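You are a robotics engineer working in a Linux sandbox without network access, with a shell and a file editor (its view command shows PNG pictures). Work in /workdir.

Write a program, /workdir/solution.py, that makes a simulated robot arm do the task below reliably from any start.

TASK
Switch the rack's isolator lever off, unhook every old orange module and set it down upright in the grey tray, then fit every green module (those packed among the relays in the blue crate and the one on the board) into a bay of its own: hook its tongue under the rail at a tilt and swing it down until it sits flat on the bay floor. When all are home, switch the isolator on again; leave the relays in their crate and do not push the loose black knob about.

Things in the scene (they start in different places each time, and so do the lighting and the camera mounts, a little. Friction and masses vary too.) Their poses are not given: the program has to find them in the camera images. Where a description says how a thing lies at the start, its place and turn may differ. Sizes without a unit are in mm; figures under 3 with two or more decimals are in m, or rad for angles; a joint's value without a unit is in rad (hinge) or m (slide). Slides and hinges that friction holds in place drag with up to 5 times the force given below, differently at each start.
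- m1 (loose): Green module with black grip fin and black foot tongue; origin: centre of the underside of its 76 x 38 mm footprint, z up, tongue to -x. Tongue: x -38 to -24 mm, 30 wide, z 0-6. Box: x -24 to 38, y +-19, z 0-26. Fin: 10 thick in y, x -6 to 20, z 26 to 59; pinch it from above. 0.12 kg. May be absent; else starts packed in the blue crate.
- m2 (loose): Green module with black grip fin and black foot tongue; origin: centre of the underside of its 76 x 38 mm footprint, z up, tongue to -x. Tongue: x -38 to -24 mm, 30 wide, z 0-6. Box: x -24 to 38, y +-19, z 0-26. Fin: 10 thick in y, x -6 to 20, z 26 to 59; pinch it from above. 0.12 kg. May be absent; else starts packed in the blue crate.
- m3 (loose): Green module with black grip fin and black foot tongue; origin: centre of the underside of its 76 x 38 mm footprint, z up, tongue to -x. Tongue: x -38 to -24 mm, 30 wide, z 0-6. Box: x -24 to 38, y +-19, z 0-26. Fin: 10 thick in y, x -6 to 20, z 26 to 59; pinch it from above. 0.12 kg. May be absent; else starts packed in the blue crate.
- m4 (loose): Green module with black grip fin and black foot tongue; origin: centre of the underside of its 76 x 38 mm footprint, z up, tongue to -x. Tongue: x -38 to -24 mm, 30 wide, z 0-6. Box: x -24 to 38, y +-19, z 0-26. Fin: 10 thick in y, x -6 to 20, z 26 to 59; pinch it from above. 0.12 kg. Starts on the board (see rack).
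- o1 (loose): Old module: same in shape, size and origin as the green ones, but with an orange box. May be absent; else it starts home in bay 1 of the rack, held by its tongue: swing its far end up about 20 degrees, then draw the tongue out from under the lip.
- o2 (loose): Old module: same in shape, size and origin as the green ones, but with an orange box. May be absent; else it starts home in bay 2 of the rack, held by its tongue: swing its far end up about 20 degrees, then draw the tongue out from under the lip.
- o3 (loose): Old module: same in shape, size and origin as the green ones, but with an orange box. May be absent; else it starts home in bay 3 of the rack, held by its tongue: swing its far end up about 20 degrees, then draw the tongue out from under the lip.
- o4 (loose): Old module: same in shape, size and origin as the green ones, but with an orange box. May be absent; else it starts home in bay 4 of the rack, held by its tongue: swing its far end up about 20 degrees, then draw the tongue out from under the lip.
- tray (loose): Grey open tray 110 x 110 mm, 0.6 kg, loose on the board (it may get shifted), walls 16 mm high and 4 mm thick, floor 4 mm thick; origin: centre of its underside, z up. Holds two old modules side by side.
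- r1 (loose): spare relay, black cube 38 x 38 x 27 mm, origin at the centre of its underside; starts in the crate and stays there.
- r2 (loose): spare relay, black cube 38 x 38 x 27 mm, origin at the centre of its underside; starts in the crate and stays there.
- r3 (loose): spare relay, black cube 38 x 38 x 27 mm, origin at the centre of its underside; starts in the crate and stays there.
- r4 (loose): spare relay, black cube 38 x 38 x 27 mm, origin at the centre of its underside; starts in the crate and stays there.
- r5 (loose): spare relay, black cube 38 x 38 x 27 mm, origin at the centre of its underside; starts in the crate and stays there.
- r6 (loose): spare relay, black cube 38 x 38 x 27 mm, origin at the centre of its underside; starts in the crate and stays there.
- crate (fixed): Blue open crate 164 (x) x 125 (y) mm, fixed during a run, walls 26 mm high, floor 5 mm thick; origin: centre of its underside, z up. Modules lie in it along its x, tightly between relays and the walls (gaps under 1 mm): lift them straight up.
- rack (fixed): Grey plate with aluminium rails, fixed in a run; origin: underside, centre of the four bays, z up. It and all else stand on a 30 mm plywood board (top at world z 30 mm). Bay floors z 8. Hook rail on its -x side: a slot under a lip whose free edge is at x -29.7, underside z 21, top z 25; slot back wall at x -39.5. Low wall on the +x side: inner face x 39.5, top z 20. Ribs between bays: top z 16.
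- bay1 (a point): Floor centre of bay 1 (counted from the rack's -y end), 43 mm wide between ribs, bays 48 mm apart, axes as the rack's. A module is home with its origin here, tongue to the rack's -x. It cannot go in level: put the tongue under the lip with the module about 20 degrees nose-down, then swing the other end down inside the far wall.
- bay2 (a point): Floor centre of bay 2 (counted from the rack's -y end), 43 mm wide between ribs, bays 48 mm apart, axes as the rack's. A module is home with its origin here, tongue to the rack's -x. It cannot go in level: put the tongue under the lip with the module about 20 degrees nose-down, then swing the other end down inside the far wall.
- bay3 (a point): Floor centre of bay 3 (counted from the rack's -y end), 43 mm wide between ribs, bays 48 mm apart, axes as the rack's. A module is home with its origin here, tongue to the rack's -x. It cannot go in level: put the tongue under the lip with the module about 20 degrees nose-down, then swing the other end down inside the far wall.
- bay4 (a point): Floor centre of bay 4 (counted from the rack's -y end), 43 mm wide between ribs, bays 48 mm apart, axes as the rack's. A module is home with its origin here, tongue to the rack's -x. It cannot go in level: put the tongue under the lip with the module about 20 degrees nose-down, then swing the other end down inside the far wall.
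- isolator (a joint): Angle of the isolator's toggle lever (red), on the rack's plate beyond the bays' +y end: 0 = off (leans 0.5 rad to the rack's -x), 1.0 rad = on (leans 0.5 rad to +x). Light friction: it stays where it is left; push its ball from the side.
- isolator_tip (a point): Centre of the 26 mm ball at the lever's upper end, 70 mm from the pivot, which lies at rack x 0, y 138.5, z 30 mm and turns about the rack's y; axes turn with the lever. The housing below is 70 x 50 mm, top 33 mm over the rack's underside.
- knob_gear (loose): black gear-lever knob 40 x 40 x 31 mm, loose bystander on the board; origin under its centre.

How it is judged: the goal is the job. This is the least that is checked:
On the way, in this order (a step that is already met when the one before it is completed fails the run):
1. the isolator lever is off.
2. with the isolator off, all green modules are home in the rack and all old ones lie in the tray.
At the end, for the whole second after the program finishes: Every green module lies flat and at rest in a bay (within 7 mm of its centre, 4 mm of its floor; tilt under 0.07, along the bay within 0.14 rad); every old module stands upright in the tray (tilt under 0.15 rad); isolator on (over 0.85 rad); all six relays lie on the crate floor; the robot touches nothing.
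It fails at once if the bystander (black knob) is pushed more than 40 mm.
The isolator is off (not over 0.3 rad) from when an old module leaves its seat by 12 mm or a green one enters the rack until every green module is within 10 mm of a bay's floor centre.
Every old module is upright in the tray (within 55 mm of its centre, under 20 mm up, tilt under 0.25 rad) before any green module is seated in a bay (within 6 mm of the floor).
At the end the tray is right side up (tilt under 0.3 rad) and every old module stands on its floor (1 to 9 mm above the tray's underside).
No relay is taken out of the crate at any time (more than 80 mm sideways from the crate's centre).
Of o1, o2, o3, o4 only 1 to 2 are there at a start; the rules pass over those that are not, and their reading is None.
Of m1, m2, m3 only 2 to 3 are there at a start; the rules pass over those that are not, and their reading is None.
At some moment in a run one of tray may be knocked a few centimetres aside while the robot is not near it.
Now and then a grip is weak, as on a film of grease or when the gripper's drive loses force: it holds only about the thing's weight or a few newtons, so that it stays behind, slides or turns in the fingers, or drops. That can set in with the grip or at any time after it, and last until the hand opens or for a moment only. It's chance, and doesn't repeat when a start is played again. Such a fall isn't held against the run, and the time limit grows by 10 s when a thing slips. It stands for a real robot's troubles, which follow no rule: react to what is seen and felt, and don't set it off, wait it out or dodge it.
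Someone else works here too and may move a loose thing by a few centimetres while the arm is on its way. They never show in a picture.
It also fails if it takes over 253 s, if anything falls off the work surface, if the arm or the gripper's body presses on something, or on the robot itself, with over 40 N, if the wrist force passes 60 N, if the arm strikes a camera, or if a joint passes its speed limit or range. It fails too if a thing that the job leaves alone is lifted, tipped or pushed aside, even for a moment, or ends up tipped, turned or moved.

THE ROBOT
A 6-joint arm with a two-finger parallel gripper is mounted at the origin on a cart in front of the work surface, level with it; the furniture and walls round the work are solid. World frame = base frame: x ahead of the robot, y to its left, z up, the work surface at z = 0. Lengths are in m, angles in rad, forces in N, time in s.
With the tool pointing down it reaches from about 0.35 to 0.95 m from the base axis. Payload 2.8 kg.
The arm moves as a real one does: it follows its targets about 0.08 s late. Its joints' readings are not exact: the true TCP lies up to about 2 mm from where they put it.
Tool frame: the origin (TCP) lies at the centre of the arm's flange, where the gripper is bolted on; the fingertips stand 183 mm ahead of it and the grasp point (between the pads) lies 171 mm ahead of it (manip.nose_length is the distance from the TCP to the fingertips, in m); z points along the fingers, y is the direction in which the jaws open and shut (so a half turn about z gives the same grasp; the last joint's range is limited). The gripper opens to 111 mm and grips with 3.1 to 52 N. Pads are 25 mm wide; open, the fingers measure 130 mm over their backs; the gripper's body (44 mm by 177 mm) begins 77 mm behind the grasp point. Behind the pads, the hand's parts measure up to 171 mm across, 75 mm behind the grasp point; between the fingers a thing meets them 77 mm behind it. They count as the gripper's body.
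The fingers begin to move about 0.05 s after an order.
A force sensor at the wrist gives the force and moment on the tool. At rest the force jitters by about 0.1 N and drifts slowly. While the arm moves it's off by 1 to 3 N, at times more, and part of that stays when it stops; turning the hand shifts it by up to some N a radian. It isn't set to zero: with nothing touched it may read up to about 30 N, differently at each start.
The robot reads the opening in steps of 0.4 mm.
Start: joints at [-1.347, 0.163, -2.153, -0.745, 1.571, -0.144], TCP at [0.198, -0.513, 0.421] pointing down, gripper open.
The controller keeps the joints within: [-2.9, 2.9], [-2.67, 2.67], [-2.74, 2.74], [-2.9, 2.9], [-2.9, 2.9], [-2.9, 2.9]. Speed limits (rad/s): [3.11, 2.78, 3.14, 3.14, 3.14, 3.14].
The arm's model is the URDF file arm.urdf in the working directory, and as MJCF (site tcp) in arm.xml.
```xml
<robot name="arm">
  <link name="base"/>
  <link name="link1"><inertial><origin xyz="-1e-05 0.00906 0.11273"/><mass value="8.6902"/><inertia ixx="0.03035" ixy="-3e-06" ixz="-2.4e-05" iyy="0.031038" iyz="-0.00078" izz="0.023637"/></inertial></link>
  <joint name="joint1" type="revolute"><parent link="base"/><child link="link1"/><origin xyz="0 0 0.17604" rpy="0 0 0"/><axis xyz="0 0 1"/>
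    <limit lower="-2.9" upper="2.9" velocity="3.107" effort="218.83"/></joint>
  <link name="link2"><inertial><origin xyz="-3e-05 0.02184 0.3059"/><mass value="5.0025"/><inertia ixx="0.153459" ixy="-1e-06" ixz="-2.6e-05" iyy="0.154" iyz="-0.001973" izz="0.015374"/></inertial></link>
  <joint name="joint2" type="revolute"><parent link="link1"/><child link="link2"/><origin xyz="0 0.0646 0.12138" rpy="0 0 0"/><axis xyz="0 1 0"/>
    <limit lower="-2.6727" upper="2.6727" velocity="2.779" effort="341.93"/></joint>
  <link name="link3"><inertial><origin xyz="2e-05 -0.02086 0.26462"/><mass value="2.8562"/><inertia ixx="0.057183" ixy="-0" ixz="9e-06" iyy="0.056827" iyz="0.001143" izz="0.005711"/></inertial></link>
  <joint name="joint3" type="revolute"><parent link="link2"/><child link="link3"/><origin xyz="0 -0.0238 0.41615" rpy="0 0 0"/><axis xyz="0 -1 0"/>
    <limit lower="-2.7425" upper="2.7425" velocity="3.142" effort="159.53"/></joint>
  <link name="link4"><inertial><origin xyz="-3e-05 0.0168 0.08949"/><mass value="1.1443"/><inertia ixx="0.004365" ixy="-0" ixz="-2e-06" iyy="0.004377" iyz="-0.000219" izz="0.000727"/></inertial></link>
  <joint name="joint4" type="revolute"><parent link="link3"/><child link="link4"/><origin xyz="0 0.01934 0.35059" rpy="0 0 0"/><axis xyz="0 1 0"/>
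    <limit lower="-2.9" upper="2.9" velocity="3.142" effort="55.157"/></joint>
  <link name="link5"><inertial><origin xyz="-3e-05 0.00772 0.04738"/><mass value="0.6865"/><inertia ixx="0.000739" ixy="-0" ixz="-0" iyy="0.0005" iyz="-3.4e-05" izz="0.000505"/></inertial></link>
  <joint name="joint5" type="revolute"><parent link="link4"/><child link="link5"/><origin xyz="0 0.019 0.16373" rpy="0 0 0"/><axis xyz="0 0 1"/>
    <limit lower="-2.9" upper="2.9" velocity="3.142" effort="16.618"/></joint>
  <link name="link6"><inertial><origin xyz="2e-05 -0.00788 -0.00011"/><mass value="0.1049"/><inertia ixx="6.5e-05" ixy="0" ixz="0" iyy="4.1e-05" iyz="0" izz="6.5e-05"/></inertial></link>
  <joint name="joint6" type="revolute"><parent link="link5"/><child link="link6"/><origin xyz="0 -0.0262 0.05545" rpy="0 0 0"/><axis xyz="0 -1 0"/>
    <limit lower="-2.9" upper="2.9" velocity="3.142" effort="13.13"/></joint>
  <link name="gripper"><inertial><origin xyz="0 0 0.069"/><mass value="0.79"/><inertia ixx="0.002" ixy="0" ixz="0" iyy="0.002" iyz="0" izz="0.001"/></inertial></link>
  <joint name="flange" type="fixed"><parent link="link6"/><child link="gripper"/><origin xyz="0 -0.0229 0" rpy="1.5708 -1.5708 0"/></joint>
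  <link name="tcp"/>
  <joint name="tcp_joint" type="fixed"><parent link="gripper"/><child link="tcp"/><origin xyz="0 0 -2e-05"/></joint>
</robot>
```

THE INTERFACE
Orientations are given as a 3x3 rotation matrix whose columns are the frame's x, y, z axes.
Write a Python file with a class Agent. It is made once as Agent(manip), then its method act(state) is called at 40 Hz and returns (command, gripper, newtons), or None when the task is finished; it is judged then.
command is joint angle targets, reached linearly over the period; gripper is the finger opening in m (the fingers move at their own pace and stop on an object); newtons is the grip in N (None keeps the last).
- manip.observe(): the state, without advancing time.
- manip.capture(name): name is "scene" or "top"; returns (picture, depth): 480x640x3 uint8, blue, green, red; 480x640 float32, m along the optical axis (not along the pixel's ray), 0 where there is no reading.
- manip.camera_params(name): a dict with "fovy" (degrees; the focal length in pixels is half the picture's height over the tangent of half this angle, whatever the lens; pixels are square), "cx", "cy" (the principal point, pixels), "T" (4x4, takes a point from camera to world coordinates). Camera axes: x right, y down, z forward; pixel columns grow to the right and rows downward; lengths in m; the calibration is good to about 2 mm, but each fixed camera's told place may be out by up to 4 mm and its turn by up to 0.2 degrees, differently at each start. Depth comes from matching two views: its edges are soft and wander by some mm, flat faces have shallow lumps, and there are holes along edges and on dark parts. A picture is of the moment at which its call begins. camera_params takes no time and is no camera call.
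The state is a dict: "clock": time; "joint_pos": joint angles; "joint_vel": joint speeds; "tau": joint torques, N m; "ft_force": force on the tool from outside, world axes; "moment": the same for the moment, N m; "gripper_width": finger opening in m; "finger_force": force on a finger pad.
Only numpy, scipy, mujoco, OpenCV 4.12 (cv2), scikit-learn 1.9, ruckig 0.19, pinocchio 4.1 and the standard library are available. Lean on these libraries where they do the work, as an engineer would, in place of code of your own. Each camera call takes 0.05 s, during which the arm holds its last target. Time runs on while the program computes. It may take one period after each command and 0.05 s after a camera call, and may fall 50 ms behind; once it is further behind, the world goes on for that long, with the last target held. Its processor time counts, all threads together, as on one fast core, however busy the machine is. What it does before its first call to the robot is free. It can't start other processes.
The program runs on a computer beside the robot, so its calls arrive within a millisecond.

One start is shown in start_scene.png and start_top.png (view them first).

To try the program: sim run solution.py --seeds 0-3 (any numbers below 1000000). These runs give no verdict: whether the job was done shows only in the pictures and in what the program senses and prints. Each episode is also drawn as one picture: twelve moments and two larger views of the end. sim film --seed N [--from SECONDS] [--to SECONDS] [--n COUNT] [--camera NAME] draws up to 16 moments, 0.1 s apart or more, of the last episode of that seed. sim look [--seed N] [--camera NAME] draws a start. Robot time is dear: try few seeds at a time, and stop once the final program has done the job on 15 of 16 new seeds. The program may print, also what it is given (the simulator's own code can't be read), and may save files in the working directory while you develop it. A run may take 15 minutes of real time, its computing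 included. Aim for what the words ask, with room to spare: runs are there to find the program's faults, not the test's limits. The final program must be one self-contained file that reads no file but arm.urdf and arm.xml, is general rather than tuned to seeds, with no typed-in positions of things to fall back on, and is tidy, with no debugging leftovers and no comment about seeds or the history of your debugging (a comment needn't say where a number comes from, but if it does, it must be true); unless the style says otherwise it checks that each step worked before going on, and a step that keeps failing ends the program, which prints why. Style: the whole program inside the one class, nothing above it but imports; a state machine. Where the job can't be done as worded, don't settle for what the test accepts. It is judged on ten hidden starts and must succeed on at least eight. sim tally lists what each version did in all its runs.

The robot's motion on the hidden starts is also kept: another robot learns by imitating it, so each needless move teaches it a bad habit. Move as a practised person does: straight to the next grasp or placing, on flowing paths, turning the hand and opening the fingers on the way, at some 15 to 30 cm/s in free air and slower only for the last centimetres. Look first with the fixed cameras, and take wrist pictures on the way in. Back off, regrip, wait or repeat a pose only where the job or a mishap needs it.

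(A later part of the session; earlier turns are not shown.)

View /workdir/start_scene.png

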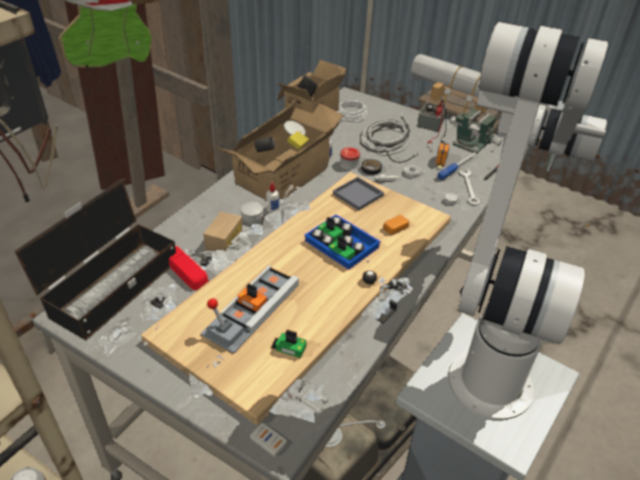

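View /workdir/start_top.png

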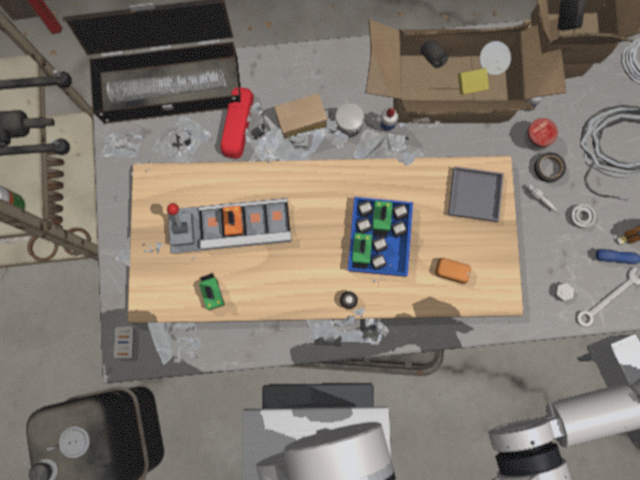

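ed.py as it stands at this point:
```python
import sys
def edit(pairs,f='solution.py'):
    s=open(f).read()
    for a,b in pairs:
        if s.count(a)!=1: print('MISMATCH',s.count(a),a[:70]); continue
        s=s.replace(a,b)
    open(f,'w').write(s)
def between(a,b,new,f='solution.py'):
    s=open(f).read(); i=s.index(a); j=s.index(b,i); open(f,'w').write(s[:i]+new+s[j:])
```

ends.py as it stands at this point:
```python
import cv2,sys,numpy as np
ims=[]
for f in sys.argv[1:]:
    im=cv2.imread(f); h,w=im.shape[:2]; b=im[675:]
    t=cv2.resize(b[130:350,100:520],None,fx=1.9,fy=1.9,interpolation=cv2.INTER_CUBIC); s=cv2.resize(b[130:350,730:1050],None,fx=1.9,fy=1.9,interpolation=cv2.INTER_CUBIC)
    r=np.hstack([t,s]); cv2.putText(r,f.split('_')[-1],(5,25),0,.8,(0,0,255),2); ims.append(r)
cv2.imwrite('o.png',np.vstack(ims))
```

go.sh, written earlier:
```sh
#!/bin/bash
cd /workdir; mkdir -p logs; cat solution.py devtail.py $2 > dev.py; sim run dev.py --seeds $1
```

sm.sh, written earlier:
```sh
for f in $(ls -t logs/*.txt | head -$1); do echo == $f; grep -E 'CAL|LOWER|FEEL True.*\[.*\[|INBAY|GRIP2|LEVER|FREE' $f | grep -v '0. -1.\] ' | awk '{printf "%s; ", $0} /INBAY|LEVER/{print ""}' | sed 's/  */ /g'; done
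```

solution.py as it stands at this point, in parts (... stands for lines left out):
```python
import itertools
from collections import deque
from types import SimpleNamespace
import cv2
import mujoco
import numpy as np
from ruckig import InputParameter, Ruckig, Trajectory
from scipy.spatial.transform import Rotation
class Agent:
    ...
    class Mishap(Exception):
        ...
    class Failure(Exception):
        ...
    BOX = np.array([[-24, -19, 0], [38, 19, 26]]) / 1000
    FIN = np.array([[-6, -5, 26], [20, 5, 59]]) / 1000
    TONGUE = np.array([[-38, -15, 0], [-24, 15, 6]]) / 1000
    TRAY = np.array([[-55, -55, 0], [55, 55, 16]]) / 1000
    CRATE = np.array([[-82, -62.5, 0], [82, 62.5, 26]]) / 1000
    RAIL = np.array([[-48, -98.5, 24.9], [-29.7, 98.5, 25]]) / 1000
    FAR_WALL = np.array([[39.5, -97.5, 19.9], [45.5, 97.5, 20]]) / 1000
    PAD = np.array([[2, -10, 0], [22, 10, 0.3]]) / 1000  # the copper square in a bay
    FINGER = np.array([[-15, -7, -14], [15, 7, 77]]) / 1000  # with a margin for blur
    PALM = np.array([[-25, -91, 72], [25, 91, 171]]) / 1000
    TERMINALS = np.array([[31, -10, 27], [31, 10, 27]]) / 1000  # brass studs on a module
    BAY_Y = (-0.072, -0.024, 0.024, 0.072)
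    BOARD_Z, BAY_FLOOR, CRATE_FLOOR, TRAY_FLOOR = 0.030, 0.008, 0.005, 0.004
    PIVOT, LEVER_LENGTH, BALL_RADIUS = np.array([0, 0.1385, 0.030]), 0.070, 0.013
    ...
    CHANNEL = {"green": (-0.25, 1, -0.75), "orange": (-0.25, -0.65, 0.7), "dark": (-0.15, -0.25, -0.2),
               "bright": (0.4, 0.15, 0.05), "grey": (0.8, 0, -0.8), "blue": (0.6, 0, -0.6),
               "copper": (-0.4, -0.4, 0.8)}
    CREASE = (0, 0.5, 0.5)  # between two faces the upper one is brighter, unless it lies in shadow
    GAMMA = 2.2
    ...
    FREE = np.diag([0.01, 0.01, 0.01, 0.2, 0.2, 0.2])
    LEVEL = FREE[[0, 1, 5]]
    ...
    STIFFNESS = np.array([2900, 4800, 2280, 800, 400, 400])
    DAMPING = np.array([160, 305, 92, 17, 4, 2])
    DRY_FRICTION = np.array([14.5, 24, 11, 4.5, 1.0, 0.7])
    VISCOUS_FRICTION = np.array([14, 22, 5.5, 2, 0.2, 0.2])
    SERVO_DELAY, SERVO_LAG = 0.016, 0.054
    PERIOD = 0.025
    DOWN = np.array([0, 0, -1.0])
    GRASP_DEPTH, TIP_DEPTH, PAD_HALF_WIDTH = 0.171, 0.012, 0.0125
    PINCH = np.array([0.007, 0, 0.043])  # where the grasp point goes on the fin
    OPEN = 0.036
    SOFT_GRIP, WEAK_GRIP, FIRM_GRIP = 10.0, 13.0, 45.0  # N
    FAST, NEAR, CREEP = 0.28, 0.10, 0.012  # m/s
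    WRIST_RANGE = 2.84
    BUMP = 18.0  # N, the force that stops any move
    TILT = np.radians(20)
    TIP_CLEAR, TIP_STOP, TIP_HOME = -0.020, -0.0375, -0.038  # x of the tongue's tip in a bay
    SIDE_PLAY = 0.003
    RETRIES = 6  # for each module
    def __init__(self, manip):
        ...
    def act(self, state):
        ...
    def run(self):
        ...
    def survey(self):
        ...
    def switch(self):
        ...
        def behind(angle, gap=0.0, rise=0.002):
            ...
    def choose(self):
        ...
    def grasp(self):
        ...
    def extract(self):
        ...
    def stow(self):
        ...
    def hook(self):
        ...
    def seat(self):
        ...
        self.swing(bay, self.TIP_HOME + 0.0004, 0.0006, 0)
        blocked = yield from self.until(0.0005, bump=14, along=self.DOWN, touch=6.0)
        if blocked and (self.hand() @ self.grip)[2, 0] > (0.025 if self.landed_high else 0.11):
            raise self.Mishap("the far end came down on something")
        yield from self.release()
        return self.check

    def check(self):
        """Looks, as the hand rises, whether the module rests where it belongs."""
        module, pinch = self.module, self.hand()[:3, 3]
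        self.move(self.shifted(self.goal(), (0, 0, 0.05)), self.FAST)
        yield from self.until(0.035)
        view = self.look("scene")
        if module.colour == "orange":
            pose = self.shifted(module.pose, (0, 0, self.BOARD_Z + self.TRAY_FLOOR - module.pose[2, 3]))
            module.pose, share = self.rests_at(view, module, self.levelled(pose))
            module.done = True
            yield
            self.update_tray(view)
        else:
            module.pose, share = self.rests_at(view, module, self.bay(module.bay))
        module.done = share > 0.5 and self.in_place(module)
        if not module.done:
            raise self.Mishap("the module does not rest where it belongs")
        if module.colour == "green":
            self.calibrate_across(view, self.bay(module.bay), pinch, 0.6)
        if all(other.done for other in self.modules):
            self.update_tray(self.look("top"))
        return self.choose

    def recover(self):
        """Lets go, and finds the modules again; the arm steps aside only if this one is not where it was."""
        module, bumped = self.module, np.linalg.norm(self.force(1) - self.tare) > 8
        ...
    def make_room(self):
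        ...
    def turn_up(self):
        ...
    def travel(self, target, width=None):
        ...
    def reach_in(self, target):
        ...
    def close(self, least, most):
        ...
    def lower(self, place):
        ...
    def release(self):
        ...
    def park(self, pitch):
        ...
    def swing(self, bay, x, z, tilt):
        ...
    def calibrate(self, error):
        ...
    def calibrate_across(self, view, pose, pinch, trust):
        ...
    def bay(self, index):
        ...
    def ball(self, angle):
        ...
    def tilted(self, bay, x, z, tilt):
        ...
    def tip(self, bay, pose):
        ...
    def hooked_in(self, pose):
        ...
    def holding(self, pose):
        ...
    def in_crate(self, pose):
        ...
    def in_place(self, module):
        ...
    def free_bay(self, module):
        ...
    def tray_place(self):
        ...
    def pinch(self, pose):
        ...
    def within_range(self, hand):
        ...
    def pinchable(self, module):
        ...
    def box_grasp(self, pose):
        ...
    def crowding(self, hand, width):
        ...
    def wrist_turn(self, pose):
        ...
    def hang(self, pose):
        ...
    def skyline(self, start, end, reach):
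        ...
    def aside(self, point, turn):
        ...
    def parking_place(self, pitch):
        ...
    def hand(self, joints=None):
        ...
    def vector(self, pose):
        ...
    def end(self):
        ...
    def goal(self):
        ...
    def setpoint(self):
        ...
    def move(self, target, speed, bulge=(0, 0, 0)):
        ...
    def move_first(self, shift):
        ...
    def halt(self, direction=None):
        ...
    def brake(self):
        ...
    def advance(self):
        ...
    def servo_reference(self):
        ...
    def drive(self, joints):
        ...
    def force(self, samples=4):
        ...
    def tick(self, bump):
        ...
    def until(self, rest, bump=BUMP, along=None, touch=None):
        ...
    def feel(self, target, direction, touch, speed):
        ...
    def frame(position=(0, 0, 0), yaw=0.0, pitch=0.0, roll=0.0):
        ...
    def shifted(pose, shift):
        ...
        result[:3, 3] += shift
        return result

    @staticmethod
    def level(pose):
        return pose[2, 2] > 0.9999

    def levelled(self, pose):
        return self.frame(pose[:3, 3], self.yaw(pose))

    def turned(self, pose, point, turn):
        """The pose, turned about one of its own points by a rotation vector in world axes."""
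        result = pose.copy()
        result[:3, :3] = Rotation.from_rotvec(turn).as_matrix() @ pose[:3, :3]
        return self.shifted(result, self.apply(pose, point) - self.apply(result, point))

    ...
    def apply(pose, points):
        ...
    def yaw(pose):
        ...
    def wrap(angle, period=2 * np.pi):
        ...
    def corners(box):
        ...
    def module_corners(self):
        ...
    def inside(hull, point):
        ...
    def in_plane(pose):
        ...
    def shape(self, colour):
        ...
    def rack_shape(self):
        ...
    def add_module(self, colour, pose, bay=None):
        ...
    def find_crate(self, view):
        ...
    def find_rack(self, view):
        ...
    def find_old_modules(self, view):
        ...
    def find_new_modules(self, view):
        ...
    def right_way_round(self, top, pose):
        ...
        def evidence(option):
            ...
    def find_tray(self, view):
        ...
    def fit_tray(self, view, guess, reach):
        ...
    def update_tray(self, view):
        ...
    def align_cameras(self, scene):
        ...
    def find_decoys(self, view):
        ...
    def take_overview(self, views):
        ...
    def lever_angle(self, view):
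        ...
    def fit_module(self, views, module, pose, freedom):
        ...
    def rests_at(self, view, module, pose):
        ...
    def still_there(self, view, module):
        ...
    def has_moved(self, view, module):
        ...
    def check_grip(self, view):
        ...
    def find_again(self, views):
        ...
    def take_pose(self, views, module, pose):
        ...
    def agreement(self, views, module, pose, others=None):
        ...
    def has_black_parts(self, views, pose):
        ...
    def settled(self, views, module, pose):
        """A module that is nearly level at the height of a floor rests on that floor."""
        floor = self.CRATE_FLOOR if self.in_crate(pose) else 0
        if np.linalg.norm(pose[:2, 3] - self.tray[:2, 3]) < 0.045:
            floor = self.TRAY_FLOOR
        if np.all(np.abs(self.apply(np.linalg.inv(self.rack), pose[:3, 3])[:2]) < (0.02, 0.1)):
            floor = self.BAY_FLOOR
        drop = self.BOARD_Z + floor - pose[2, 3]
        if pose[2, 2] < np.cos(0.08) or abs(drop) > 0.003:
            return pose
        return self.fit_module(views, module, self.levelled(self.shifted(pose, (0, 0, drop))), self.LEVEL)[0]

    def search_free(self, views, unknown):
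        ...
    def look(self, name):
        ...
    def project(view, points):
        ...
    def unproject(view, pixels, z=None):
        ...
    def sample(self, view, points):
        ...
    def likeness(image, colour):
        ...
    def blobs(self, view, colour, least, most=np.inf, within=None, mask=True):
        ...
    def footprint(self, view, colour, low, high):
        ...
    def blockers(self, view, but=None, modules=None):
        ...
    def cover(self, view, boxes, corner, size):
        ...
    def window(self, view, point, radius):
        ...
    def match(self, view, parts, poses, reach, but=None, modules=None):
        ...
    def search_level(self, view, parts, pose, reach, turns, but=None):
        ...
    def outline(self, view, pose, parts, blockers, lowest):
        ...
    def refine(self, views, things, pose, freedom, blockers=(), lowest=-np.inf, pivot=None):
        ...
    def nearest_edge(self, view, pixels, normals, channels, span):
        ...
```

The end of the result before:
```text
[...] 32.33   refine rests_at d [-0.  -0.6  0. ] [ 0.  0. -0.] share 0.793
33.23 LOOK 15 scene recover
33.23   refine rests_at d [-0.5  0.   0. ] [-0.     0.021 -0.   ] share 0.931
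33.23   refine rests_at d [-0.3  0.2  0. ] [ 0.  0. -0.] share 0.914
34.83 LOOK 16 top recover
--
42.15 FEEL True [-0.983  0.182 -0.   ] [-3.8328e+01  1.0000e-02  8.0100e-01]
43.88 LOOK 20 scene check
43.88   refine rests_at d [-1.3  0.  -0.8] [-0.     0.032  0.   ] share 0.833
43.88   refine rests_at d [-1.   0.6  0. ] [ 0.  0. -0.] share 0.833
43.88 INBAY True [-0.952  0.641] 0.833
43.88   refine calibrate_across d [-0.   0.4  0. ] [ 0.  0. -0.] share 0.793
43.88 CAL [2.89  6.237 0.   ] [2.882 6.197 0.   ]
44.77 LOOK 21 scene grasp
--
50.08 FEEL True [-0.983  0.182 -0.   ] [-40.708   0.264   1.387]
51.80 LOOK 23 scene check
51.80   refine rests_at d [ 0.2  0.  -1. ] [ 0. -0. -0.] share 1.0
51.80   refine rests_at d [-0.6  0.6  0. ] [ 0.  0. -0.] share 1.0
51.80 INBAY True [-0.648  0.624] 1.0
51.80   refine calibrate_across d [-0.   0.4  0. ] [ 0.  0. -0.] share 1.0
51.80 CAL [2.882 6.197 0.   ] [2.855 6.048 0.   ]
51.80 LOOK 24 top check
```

```bash
cd /workdir && python - <<'E'
import pickle,numpy as np,itertools
d=pickle.load(open('logs/240054.pkl','rb'))
for n,g in itertools.groupby(d['log'],lambda l:l['name']):
    g=list(g); F=np.array([l['st']['ft_force']-l['tare'] for l in g]); i=np.linalg.norm(F,axis=1).argmax()
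    P=np.array([l['hand'][:3] for l in g]); dt=g[-1]['st']['clock']-g[0]['st']['clock']+.025
    print('%5.2f %-28s dur %.2f path %3.0f  F'%(g[0]['st']['clock'],n,dt,1e3*np.linalg.norm(np.diff(P,axis=0),axis=1).sum()),F[i].round(0) if np.linalg.norm(F[i])>7 else '')
E
```

```text
 0.00 survey                       dur 0.03 path   0  F 
 0.23 switch/travel                dur 3.33 path 831  F 
 3.56 switch                       dur 1.40 path 130  F [ 9. -6.  9.]
 4.96 switch/feel/feel             dur 0.70 path  15  F [ 7. -3.  3.]
 5.66 switch                       dur 0.55 path  19  F [10. -4.  1.]
 6.21 choose                       dur 0.03 path   0  F 
 6.28 grasp/travel                 dur 0.83 path 146  F 
 7.11 grasp/reach_in               dur 1.20 path 104  F 
 8.31 grasp/close                  dur 0.68 path  10  F [ 1. 19. 21.]
 8.98 extract                      dur 1.60 path  30  F 
10.58 stow/travel                  dur 2.10 path 445  F 
12.68 stow                         dur 0.03 path   0  F 
12.76 stow/lower/lower             dur 1.00 path  88  F 
13.76 stow/lower/lower/feel/feel   dur 0.47 path   8  F 
14.23 stow/release                 dur 0.15 path   1  F [-1. -0.  7.]
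14.38 check                        dur 0.30 path  11  F 
14.73 choose                       dur 0.03 path   0  F 
14.76 grasp/travel                 dur 2.12 path 507  F 
16.88 grasp/reach_in               dur 0.83 path  65  F 
17.71 grasp/close                  dur 0.40 path   6  F 
18.11 extract                      dur 1.63 path  29  F 
19.73 stow/travel                  dur 2.27 path 493  F 
22.01 stow                         dur 0.03 path   0  F 
22.08 stow/travel                  dur 0.28 path  17  F 
22.36 stow                         dur 0.03 path   0  F 
22.43 stow/lower/lower             dur 0.93 path  74  F 
23.36 stow/lower/lower/feel/feel   dur 0.45 path   8  F 
23.81 stow/release                 dur 0.15 path   1  F [-2. -1.  9.]
23.96 check                        dur 0.30 path  11  F 
24.31 choose                       dur 0.03 path   0  F 
24.33 grasp/travel                 dur 1.12 path 230  F 
25.46 grasp/reach_in               dur 0.82 path  67  F 
26.28 grasp/close                  dur 0.40 path   6  F 
26.68 hook/travel                  dur 1.33 path 207  F 
28.01 hook/lower/lower             dur 1.02 path  51  F 
29.03 hook/lower/lower/feel/feel   dur 0.55 path   9  F 
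29.58 seat                         dur 0.45 path  11  F [-1.  0.  8.]
30.03 seat/feel/feel               dur 0.58 path   8  F 
30.61 seat                         dur 1.30 path  22  F 
31.91 seat/release                 dur 0.15 path   1  F 
32.06 check                        dur 0.28 path   7  F 
32.33 recover/brake                dur 0.30 path  20  F 
32.63 recover/release              dur 0.03 path   0  F 
32.66 recover                      dur 0.58 path  28  F 
33.23 recover/travel               dur 1.42 path 317  F 
34.66 recover                      dur 0.18 path  22  F 
34.83 choose                       dur 0.03 path   0  F 
36.33 grasp/travel                 dur 0.90 path 152  F 
37.23 grasp/reach_in               dur 0.82 path  72  F 
38.05 grasp/close                  dur 0.38 path   6  F 
38.42 hook/travel                  dur 1.23 path 192  F 
39.65 hook/lower/lower             dur 1.02 path  77  F 
40.67 hook/lower/lower/feel/feel   dur 0.53 path   9  F 
41.20 seat                         dur 0.45 path  11  F [-0. -0.  7.]
41.65 seat/feel/feel               dur 0.50 path   8  F 
42.15 seat                         dur 1.30 path  22  F 
43.45 seat/release                 dur 0.15 path   1  F 
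43.60 check                        dur 0.28 path   7  F 
43.88 choose                       dur 0.03 path   0  F 
43.95 grasp/travel                 dur 0.82 path 136  F 
44.77 grasp/reach_in               dur 0.90 path  71  F 
45.67 grasp/close                  dur 0.38 path   6  F 
46.05 hook/travel                  dur 1.25 path 197  F 
47.30 hook/lower/lower             dur 1.02 path  73  F 
48.33 hook/lower/lower/feel/feel   dur 0.57 path   9  F 
48.90 seat                         dur 0.45 path  11  F [-0. -0.  7.]
49.35 seat/feel/feel               dur 0.72 path  10  F 
50.08 seat                         dur 1.30 path  22  F 
51.38 seat/release                 dur 0.15 path   1  F 
51.52 check                        dur 0.28 path   7  F 
51.80 choose                       dur 0.03 path   0  F 
51.92 switch/travel                dur 1.00 path 167  F 
52.92 switch                       dur 1.40 path 130  F [-16.   1.  18.]
54.33 switch/feel/feel             dur 0.70 path  15  F [-7.  1.  7.]
55.02 switch                       dur 0.78 path  44  F [-20.  -0.  21.]
55.80                              dur 0.03 path   0  F
```

```bash
cd /workdir && cat > e.py <<'E'
from ed import *
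between('    def check(self):','        if module.colour == "green":\n            self.calibrate_across(view, self.bay','''    def check(self):
        """Looks, as the hand rises, whether the module rests where it belongs; again if the fingers hid it."""
        module, pinch = self.module, self.hand()[:3, 3]
        floor = self.BOARD_Z + self.TRAY_FLOOR
        expected = (self.bay(module.bay) if module.colour == "green"
                    else self.frame((*module.pose[:2, 3], floor), self.yaw(module.pose)))
        self.move(self.shifted(self.goal(), (0, 0, 0.05)), self.FAST)
        for rest in 0.028, 0:
            yield from self.until(rest)
            view = self.look("scene")
            module.pose, share = self.rests_at(view, module, expected)
            if module.colour == "orange":
                module.done = True  # so that it is followed if the tray has been shifted
                yield
                self.update_tray(view)
            module.done = share > 0.5 and self.in_place(module)
            if module.done:
                break
        else:
            raise self.Mishap("the module does not rest where it belongs")
''')
edit([("self.calibrate_across(view, self.bay(module.bay), pinch, 0.6)","self.calibrate_across(view, expected, pinch, 0.6)"),
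("""    def levelled(self, pose):
        return self.frame(pose[:3, 3], self.yaw(pose))

""",""),
("""        return self.fit_module(views, module, self.levelled(self.shifted(pose, (0, 0, drop))), self.LEVEL)[0]
""","""        return self.fit_module(views, module, self.frame(pose[:3, 3] + (0, 0, drop), self.yaw(pose)), self.LEVEL)[0]
""")])
E
python e.py; grep -n levelled solution.py; awk 'length>120{print FNR" "length}' solution.py; sed -n '/    def check(self)/,/    def make_room/p' solution.py; sim run solution.py --seeds 200-203
```

```text
    def check(self):
        """Looks, as the hand rises, whether the module rests where it belongs; again if the fingers hid it."""
        module, pinch = self.module, self.hand()[:3, 3]
        floor = self.BOARD_Z + self.TRAY_FLOOR
        expected = (self.bay(module.bay) if module.colour == "green"
                    else self.frame((*module.pose[:2, 3], floor), self.yaw(module.pose)))
        self.move(self.shifted(self.goal(), (0, 0, 0.05)), self.FAST)
        for rest in 0.028, 0:
            yield from self.until(rest)
            view = self.look("scene")
            module.pose, share = self.rests_at(view, module, expected)
            if module.colour == "orange":
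                module.done = True  # so that it is followed if the tray has been shifted
                yield
                self.update_tray(view)
            module.done = share > 0.5 and self.in_place(module)
            if module.done:
                break
        else:
            raise self.Mishap("the module does not rest where it belongs")
        if module.colour == "green":
            self.calibrate_across(view, expected, pinch, 0.6)
        if all(other.done for other in self.modules):
            self.update_tray(self.look("top"))
        return self.choose

    def recover(self):
        """Lets go, and finds the modules again; the arm steps aside only if this one is not where it was."""
        module, bumped = self.module, np.linalg.norm(self.force(1) - self.tare) > 8
        yield from self.brake()
        if module is None or module.tries >= self.RETRIES:
            raise self.Failure(f"a step keeps failing: {self.trouble}" if module else self.trouble)
        module.tries += 1
        yield from self.release()
        hand = self.goal()
        self.move(self.shifted(hand, max(self.BOARD_Z + 0.115 - hand[2, 3], 0) * hand[:3, 2]), 1.5 * self.NEAR)
        yield from self.until(0.001, bump=45)
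        self.tare = self.force()
        if not bumped and self.still_there(self.look("scene"), module):
            return self.choose
        for turn in (0.6, 2.0):
            yield from self.travel(self.aside(hand[:3, 3], turn), width=self.OPEN)
            yield from self.until(0.001)
            views = [self.look("top"), self.look("scene")]
            self.take_overview(views)
            if self.find_again(views):
                return self.choose
        raise self.Failure(f"one {module.colour} module cannot be found")

    def make_room(self):
seed 200: ran (53.65 s, 0.12 s of it while the program computed)
  peaks (forces smoothed over 0.04 s; joint_speed as a share of its limit): {'wrist_N': 16.79, 'joint_speed': 0.62}
seed 201: ran (54.05 s, 0.12 s of it while the program computed)
  peaks (forces smoothed over 0.04 s; joint_speed as a share of its limit): {'wrist_N': 20.45, 'joint_speed': 0.58}; upsets: ['tray knocked at 38.1 s']
seed 202: ran (44.94 s, 0.12 s of it while the program computed)
  peaks (forces smoothed over 0.04 s; joint_speed as a share of its limit): {'wrist_N': 20.75, 'joint_speed': 0.59}; upsets: ['tray knocked at 19.1 s']
seed 203: ran (61.73 s, 0.17 s of it while the program computed)
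  peaks (forces smoothed over 0.04 s; joint_speed as a share of its limit): {'wrist_N': 16.91, 'joint_speed': 0.61}; upsets: ['m4 was moved 23 mm at 2.9 s', 'tray knocked at 23.1 s']
  printed:
    37.2 s, hook: the grip went weak on lifting.
seed 200 drawn, picture: /workdir/pics/film_48_200.png
seed 201 drawn, picture: /workdir/pics/film_48_201.png
seed 202 drawn, picture: /workdir/pics/film_48_202.png
seed 203 drawn, picture: /workdir/pics/film_48_203.png
4 run
```

```bash
cd /workdir && python ends.py pics/film_48_20[0-3].png; sim run solution.py --seeds 204-207
```

View /workdir/o.png

```text
seed 204: ran (55.79 s, 0.12 s of it while the program computed)
  peaks (forces smoothed over 0.04 s; joint_speed as a share of its limit): {'wrist_N': 17.28, 'joint_speed': 0.68}; upsets: ['tray knocked at 49.4 s']
seed 205: ran (51.93 s, 4.48 s of it while the program computed)
  peaks (forces smoothed over 0.04 s; joint_speed as a share of its limit): {'wrist_N': 13.07, 'joint_speed': 0.73}; upsets: ['m4 was moved 21 mm at 2.3 s', 'tray knocked at 43.7 s']
  printed:
    21.4 s, seat: the tongue did not meet the back of the slot where it should.
seed 206: ran (71.38 s, 0.13 s of it while the program computed)
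  peaks (forces smoothed over 0.04 s; joint_speed as a share of its limit): {'wrist_N': 21.66, 'joint_speed': 0.73}; upsets: ['m4 was moved 22 mm at 2.4 s', 'tray knocked at 51.0 s']
  printed:
    49.2 s, grasp: the fingers did not close squarely.
seed 207: ran (44.38 s, 0.12 s of it while the program computed)
  peaks (forces smoothed over 0.04 s; joint_speed as a share of its limit): {'wrist_N': 24.4, 'joint_speed': 0.69}; upsets: ['m4 was moved 16 mm at 2.4 s', 'tray knocked at 7.4 s']
seed 204 drawn, picture: /workdir/pics/film_52_204.png
seed 205 drawn, picture: /workdir/pics/film_52_205.png
seed 206 drawn, picture: /workdir/pics/film_52_206.png
seed 207 drawn, picture: /workdir/pics/film_52_207.png
4 run
```

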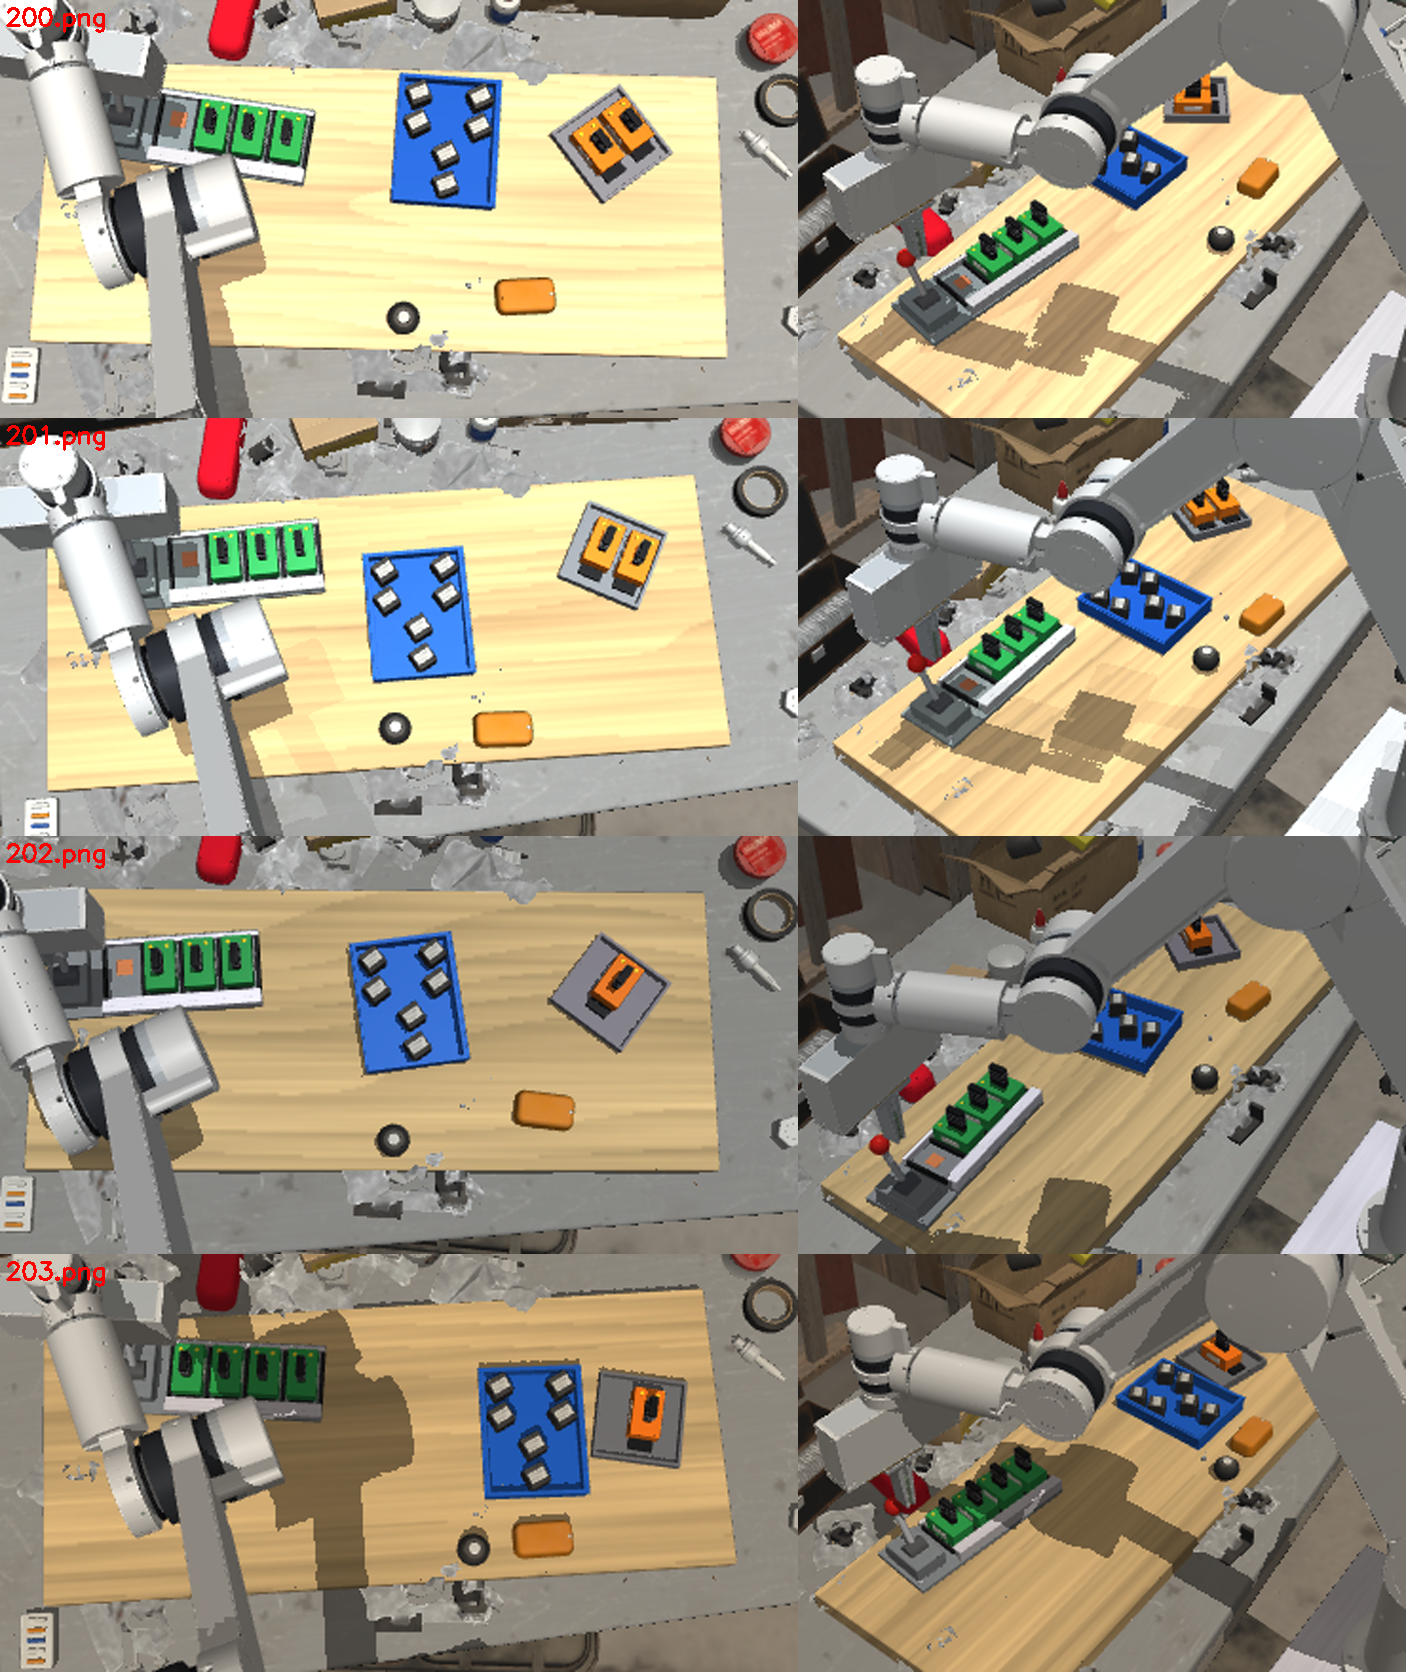

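```bash
cd /workdir && python ends.py pics/film_52_20[4-7].png; ./go.sh 205-206; bash sm.sh 2
```

View /workdir/o.png

```text
seed 205: ran (49.53 s, 1.71 s of it while the program computed)
  peaks (forces smoothed over 0.04 s; joint_speed as a share of its limit): {'wrist_N': 13.99, 'joint_speed': 0.64}; upsets: ['m4 was moved 21 mm at 2.3 s', 'tray knocked at 43.7 s']
  printed:
    39.3 s, seat: the tongue did not meet the back of the slot where it should.
    key 249424 done [np.True_, True, True, True] tries [0, 0, 0, 1] lever 1 bias [ 2.  -0.6  0. ]
seed 206: ran (74.8 s, 0.23 s of it while the program computed)
  peaks (forces smoothed over 0.04 s; joint_speed as a share of its limit): {'wrist_N': 21.32, 'joint_speed': 0.73}; upsets: ['m4 was moved 22 mm at 2.3 s', 'tray knocked at 51.0 s']
  printed:
    35.8 s, hook: the grip went weak on lifting.
    52.5 s, grasp: the fingers did not close squarely.
    key 258094 done [np.True_, True, True, True, True] tries [0, 0, 1, 0, 2] lever 1 bias [3.  2.5 0. ]
seed 205 drawn, picture: /workdir/pics/film_54_205.png
seed 206 drawn, picture: /workdir/pics/film_54_206.png
2 run
== logs/258094.txt
6.26 LEVER 0.04; 
6.26 CAL [-1.592 1.382 0. ] [2.355 1.104 0. ]; 8.43 CAL [2.355 1.104 0. ] [2.354 1.086 0. ]; 12.91 GRIP2 [ -7.554 0. -43.068] 0.0; 14.43 LOWER 0.055; 19.16 GRIP2 [ -6.804 0. -43.03 ] 0.0; 20.71 LOWER -0.48; 21.48 FEEL True [-0.998 0.07 -0. ] [-36.162 -0.084 0.934]; 23.13 INBAY True [-1.005 -2.041] 0.719; 
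23.13 CAL [2.354 1.086 0. ] [2.451 2.461 0. ]; 27.81 GRIP2 [ -7.1 -0. -43.066] 0.0; 29.38 LOWER -0.685; 30.28 FEEL True [-0.998 0.07 -0. ] [-3.7838e+01 7.0000e-03 8.2000e-01]; 32.06 INBAY True [-1.08 0.074] 0.812; 
32.06 CAL [2.451 2.461 0. ] [2.457 2.556 0. ]; 40.31 GRIP2 [ -6.361 0. -43.375] 0.0; 41.86 LOWER -0.342; 42.71 FEEL True [-0.998 0.07 -0. ] [-37.164 0.181 0.896]; 44.48 INBAY True [-1.58 1.023] 0.75; 
44.48 CAL [2.457 2.556 0. ] [2.433 2.21 0. ]; 59.26 LOWER 0.143; 64.76 GRIP2 [ -6.807 0. -43.299] 0.0; 66.31 LOWER -0.298; 67.26 FEEL True [-0.998 0.07 -0. ] [-38.082 0.132 1.472]; 69.43 INBAY True [-0.516 -0.2 ] 0.921; 
69.43 CAL [2.433 2.21 0. ] [2.457 2.551 0. ]; 73.33 LEVER 0.992; 
73.33 CAL [2.457 2.551 0. ] [2.99 2.513 0. ]; == logs/249424.txt
6.15 LEVER 0.01; 
6.15 CAL [ 1.17 -0.289 0. ] [ 1.994 -0.392 0. ]; 8.82 CAL [ 1.994 -0.392 0. ] [ 1.951 -0.733 0. ]; 12.32 GRIP2 [ -6.761 -0. -43.058] 0.0; 13.70 LOWER 0.057; 17.98 GRIP2 [ -6.525 0. -43.046] 0.0; 19.52 LOWER -0.475; 20.48 FEEL True [-0.992 0.124 -0. ] [-37.919 -0.29 1.271]; 22.25 INBAY True [ 0.654 -0.055] 0.914; 
22.25 CAL [ 1.951 -0.733 0. ] [ 1.969 -0.588 0. ]; 26.62 GRIP2 [ -6.638 0. -42.86 ] -0.0; 28.18 LOWER -0.38; 29.10 FEEL True [-0.992 0.124 -0. ] [-37.782 0.229 1.196]; 30.88 INBAY True [-0.327 -0.431] 0.812; 
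30.88 CAL [ 1.969 -0.588 0. ] [ 1.973 -0.555 0. ]; 35.92 GRIP2 [ -7.721 0. -42.876] 0.0; 37.88 LOWER -5.246; 41.77 FREE [ 0.57 0.094 0.038 -0.117 0.005 -0.007]; 48.09 LEVER 1.0; 
48.09 CAL [ 1.973 -0.555 0. ] [ 2.04 -0.563 0. ];
```

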